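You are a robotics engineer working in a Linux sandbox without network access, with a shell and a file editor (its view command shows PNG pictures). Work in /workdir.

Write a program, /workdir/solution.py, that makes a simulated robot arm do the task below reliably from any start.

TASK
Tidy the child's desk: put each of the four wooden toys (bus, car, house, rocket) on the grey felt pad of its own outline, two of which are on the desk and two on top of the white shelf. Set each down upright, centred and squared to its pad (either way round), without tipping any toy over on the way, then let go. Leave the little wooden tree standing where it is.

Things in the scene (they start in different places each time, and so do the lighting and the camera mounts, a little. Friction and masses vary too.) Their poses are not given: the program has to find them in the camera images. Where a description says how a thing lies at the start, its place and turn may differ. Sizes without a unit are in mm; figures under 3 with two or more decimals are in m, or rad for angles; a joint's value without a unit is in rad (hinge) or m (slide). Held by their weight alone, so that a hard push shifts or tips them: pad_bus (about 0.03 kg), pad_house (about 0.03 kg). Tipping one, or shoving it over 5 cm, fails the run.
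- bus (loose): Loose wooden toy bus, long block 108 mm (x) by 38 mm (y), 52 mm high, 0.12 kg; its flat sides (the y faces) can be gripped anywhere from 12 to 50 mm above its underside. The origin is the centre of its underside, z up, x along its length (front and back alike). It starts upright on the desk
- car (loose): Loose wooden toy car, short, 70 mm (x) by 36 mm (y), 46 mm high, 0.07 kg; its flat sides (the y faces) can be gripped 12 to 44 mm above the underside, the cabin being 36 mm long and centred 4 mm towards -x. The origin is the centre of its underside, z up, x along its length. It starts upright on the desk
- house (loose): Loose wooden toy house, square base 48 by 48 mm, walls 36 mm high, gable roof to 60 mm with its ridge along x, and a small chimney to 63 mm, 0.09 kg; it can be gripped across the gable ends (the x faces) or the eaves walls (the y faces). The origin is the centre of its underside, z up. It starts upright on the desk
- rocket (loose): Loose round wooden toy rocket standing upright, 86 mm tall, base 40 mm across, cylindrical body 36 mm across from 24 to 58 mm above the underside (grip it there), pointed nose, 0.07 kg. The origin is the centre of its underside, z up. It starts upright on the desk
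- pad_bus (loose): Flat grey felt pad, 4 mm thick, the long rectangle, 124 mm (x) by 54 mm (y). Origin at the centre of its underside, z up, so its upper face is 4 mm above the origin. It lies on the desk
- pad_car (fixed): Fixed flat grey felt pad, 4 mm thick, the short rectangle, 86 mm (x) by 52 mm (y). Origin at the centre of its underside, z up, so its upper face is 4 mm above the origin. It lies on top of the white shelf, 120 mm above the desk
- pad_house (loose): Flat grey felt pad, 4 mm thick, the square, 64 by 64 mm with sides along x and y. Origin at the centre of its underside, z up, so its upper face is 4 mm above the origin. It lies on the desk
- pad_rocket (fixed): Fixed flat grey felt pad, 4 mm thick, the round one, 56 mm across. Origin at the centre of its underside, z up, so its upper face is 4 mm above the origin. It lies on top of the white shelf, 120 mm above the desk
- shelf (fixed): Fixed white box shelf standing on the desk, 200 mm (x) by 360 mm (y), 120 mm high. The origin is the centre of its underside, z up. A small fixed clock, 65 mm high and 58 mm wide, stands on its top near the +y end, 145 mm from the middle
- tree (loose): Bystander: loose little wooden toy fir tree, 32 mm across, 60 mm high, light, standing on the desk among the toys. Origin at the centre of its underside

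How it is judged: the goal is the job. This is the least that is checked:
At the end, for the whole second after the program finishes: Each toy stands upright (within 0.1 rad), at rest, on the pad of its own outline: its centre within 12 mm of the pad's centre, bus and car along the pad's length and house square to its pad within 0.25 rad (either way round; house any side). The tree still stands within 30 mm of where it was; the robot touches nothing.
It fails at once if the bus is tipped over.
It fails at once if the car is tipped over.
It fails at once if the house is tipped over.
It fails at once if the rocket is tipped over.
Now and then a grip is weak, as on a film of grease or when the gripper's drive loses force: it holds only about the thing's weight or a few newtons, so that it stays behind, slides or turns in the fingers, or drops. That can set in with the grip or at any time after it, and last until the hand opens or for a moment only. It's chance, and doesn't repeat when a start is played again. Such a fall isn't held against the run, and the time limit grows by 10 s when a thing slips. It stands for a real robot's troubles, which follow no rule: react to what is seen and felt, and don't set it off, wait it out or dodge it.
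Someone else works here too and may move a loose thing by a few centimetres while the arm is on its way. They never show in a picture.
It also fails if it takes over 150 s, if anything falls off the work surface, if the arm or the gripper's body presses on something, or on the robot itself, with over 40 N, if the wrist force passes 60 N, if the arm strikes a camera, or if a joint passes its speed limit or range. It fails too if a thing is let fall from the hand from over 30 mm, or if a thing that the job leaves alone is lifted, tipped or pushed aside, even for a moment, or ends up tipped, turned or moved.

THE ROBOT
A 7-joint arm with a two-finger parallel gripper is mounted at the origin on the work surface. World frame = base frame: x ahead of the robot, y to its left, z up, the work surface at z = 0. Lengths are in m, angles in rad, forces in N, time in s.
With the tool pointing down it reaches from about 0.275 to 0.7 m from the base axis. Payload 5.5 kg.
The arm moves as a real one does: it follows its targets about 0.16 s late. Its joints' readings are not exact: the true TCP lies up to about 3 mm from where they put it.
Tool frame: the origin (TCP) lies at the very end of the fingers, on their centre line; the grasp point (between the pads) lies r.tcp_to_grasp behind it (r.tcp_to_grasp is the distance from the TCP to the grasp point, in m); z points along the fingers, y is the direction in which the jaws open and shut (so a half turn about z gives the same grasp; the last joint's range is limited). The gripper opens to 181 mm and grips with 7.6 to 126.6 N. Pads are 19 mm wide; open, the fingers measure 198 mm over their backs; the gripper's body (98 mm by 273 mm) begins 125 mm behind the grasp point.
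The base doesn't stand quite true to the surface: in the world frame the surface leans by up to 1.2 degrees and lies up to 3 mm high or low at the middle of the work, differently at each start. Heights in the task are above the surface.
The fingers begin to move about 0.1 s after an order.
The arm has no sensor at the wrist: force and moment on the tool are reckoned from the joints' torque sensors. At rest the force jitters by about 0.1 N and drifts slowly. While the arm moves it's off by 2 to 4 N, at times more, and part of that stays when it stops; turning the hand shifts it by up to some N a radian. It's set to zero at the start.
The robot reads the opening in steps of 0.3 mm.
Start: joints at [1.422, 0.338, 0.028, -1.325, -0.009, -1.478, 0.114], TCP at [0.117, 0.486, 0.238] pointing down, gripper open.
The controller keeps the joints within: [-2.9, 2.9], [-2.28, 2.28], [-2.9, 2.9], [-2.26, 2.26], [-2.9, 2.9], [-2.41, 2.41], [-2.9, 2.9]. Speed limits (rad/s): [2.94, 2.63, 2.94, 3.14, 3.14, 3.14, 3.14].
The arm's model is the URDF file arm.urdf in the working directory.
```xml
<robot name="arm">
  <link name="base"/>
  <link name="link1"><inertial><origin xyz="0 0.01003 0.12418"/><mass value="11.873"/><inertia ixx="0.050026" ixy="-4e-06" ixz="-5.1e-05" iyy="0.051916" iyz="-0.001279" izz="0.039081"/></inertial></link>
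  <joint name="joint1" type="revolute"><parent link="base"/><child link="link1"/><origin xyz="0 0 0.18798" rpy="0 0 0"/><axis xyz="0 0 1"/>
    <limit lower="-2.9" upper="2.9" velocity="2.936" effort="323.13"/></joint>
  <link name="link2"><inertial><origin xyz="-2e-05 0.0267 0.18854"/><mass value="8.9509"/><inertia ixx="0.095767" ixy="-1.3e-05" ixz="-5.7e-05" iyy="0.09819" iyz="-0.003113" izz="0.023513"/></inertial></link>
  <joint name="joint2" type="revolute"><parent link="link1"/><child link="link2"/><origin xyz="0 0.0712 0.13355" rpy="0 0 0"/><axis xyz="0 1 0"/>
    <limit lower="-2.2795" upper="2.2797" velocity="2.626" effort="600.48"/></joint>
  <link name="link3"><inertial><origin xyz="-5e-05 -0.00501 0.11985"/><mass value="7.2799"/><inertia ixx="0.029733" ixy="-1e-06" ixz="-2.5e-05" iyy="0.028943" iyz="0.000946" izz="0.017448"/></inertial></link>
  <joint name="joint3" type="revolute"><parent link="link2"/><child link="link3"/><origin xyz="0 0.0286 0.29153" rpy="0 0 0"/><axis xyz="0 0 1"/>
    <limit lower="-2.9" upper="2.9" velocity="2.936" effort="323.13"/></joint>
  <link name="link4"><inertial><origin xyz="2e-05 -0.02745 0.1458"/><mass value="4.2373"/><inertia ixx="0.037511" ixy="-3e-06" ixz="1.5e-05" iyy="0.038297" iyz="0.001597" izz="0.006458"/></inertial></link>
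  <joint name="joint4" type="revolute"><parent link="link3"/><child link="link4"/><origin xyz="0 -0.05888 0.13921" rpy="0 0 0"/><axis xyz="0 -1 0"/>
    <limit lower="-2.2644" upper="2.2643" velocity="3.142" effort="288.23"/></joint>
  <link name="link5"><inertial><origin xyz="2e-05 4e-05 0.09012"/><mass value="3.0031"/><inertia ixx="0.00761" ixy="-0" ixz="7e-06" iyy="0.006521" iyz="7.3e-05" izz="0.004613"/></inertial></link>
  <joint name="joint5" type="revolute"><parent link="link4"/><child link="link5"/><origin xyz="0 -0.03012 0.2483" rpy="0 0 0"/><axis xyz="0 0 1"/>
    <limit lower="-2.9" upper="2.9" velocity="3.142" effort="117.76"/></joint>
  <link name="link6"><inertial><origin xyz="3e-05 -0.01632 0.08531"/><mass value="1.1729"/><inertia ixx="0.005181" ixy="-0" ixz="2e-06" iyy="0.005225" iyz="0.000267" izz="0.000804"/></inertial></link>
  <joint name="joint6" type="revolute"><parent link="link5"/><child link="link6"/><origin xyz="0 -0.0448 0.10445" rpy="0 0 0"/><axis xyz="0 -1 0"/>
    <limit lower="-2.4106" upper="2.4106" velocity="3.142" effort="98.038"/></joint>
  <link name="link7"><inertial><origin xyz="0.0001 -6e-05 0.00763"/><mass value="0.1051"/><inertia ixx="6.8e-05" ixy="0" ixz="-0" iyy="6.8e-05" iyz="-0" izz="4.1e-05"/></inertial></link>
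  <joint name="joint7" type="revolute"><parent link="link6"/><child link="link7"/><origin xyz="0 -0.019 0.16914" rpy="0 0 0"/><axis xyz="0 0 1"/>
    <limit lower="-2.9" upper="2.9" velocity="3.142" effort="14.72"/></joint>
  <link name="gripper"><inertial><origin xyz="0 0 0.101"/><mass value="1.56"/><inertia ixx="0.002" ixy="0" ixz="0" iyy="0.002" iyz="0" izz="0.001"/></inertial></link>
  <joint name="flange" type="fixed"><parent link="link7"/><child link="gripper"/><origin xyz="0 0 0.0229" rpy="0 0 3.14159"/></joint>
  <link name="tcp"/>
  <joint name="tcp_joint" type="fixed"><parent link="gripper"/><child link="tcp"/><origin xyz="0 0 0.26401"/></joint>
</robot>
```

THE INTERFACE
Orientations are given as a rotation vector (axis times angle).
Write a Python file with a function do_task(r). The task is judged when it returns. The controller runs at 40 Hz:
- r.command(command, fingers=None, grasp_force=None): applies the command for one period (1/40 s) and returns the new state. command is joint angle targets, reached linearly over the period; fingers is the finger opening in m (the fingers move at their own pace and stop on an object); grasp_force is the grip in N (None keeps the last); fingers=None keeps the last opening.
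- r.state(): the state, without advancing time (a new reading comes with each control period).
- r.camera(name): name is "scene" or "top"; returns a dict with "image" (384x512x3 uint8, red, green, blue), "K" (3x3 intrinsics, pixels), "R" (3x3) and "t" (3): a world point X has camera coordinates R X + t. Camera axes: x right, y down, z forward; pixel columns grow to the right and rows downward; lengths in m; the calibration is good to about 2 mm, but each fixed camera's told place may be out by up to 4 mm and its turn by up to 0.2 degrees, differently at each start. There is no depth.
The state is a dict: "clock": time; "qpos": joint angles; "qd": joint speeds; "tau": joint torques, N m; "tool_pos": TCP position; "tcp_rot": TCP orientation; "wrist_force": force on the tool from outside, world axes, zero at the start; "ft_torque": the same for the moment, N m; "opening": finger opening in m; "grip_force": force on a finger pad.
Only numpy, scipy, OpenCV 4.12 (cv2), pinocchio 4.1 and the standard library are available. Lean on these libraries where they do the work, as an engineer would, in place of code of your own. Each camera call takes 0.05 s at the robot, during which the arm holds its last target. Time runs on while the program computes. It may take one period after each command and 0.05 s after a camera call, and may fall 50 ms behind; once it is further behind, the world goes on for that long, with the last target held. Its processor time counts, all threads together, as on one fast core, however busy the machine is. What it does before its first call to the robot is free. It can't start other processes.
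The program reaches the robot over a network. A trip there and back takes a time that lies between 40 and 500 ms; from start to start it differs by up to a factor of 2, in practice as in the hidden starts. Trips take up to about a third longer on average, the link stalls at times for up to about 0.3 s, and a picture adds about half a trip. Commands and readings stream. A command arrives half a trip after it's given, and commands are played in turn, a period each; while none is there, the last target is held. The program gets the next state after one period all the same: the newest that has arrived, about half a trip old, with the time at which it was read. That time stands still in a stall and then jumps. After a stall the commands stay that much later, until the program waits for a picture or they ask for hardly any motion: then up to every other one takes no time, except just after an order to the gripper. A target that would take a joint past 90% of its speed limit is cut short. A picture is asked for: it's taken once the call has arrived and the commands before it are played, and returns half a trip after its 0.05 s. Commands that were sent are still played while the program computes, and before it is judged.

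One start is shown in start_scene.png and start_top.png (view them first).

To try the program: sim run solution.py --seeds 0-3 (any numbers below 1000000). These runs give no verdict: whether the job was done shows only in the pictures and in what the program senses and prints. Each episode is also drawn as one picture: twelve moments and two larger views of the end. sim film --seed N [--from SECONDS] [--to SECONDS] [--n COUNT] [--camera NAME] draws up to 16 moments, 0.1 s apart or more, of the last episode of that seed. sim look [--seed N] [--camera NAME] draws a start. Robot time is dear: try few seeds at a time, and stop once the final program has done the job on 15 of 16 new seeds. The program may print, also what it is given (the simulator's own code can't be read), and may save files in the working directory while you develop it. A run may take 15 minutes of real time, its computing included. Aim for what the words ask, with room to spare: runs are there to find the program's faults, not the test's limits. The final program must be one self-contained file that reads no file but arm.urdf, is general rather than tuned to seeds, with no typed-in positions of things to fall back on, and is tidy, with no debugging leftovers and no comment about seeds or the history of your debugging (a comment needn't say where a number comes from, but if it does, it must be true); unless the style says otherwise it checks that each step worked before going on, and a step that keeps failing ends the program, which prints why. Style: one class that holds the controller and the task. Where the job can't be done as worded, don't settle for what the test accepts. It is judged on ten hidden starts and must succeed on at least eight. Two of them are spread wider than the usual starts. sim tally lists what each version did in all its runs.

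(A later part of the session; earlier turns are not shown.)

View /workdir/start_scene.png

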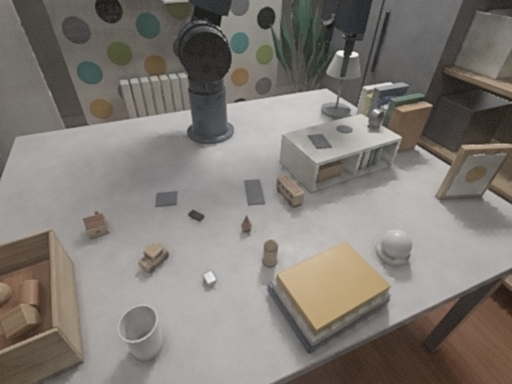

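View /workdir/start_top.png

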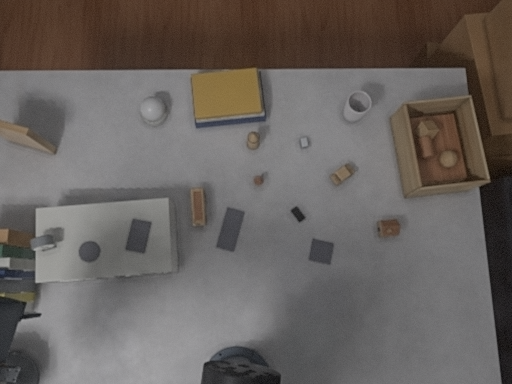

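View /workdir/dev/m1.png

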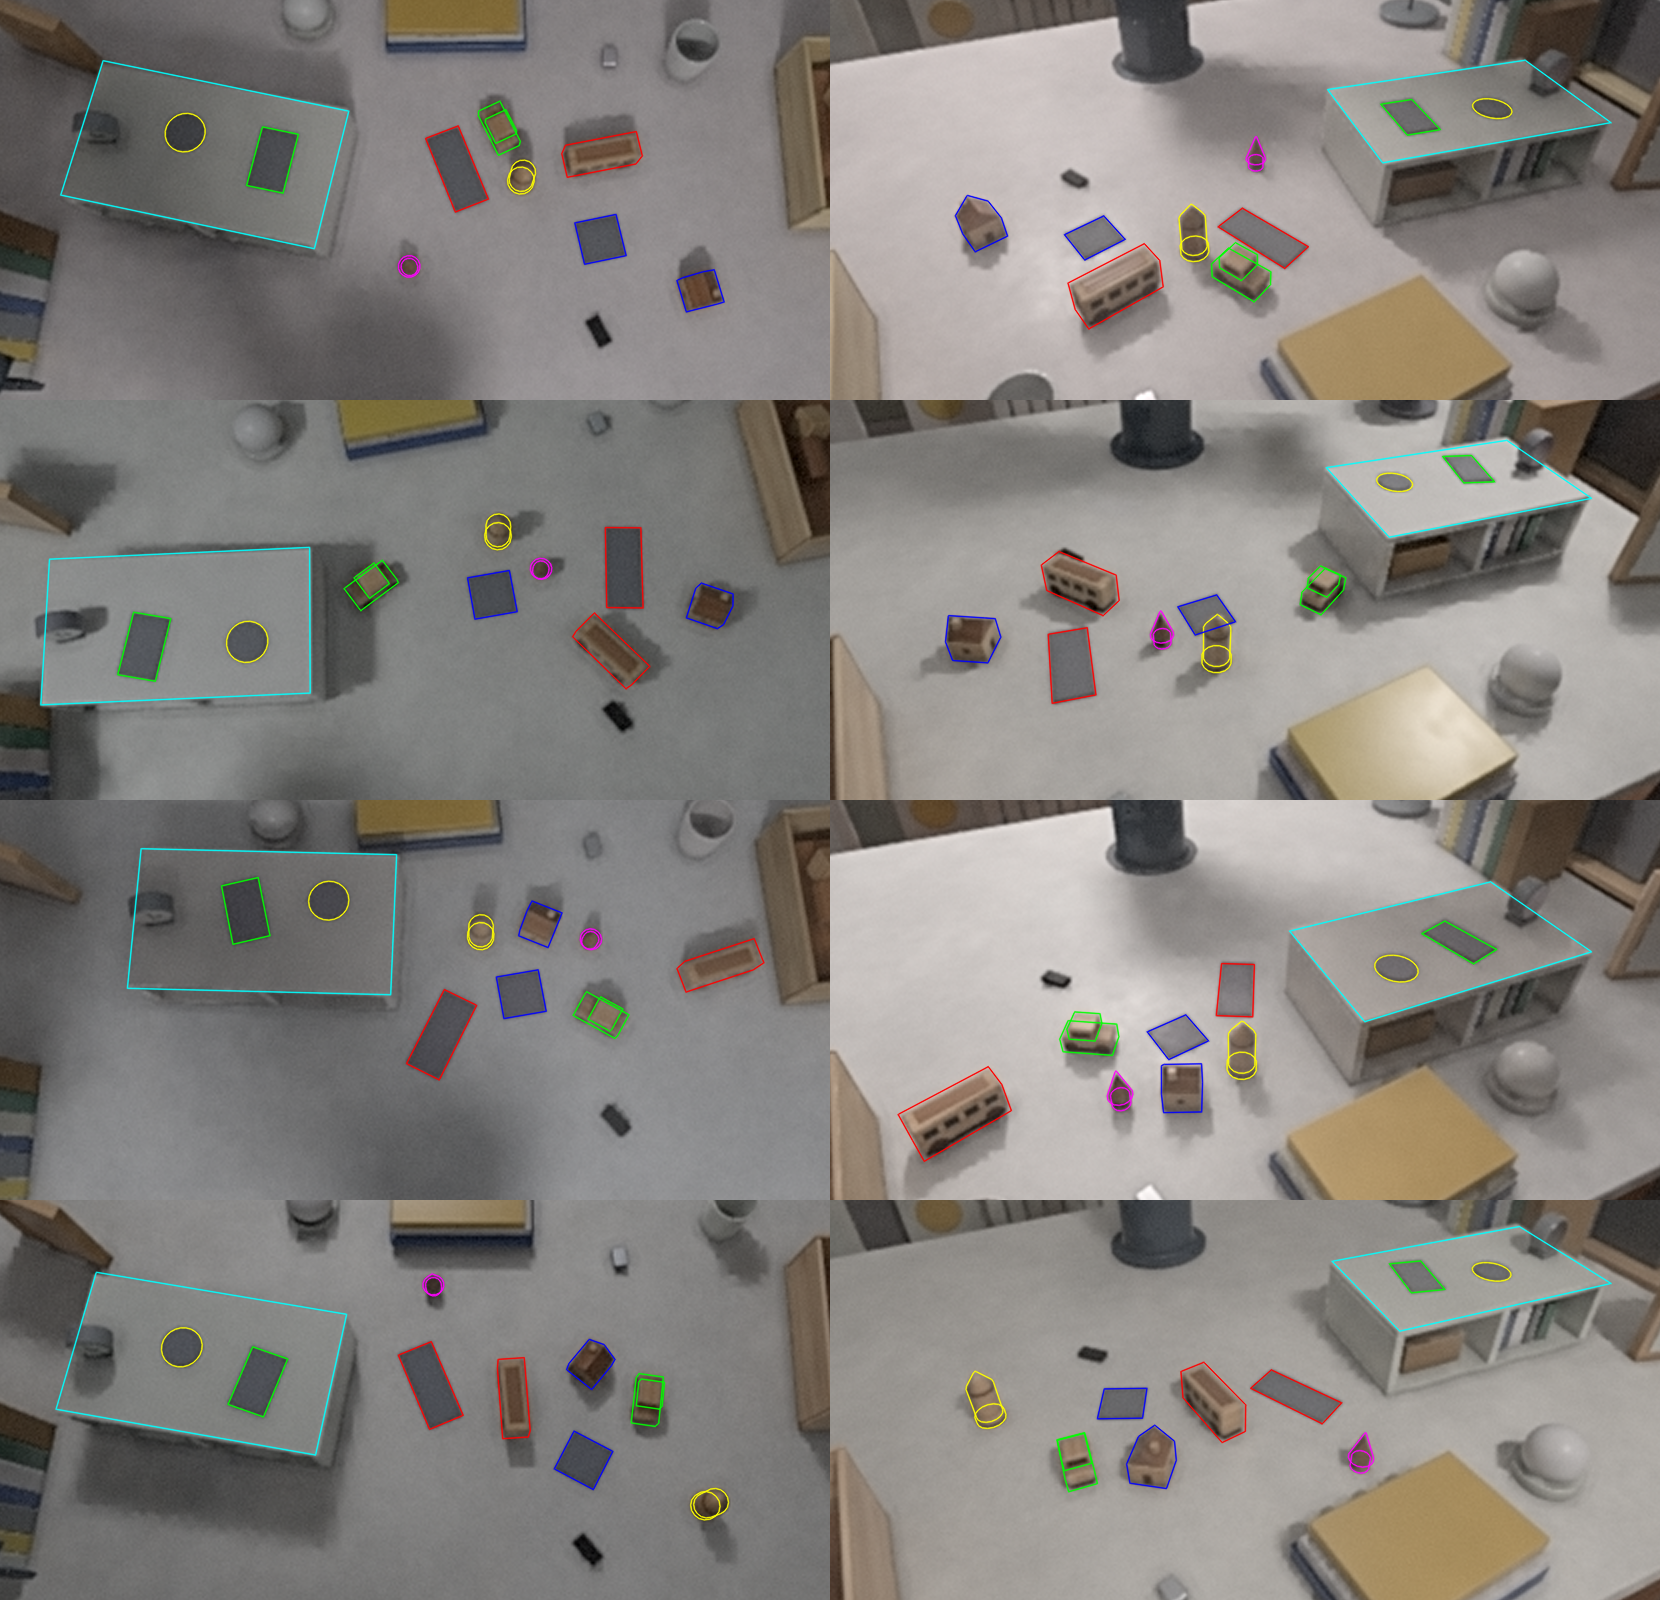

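View /workdir/dev/m3.png

```bash
cd /workdir; python3 -c "
import cv2,numpy as np
ims=[cv2.imread(f'dev/looks/{s}_top.png')[50:310] for s in range(16,40)]
cv2.imwrite('dev/m.png',np.vstack([np.hstack(ims[i:i+4]) for i in range(0,24,4)]))"
```

View /workdir/dev/m.png

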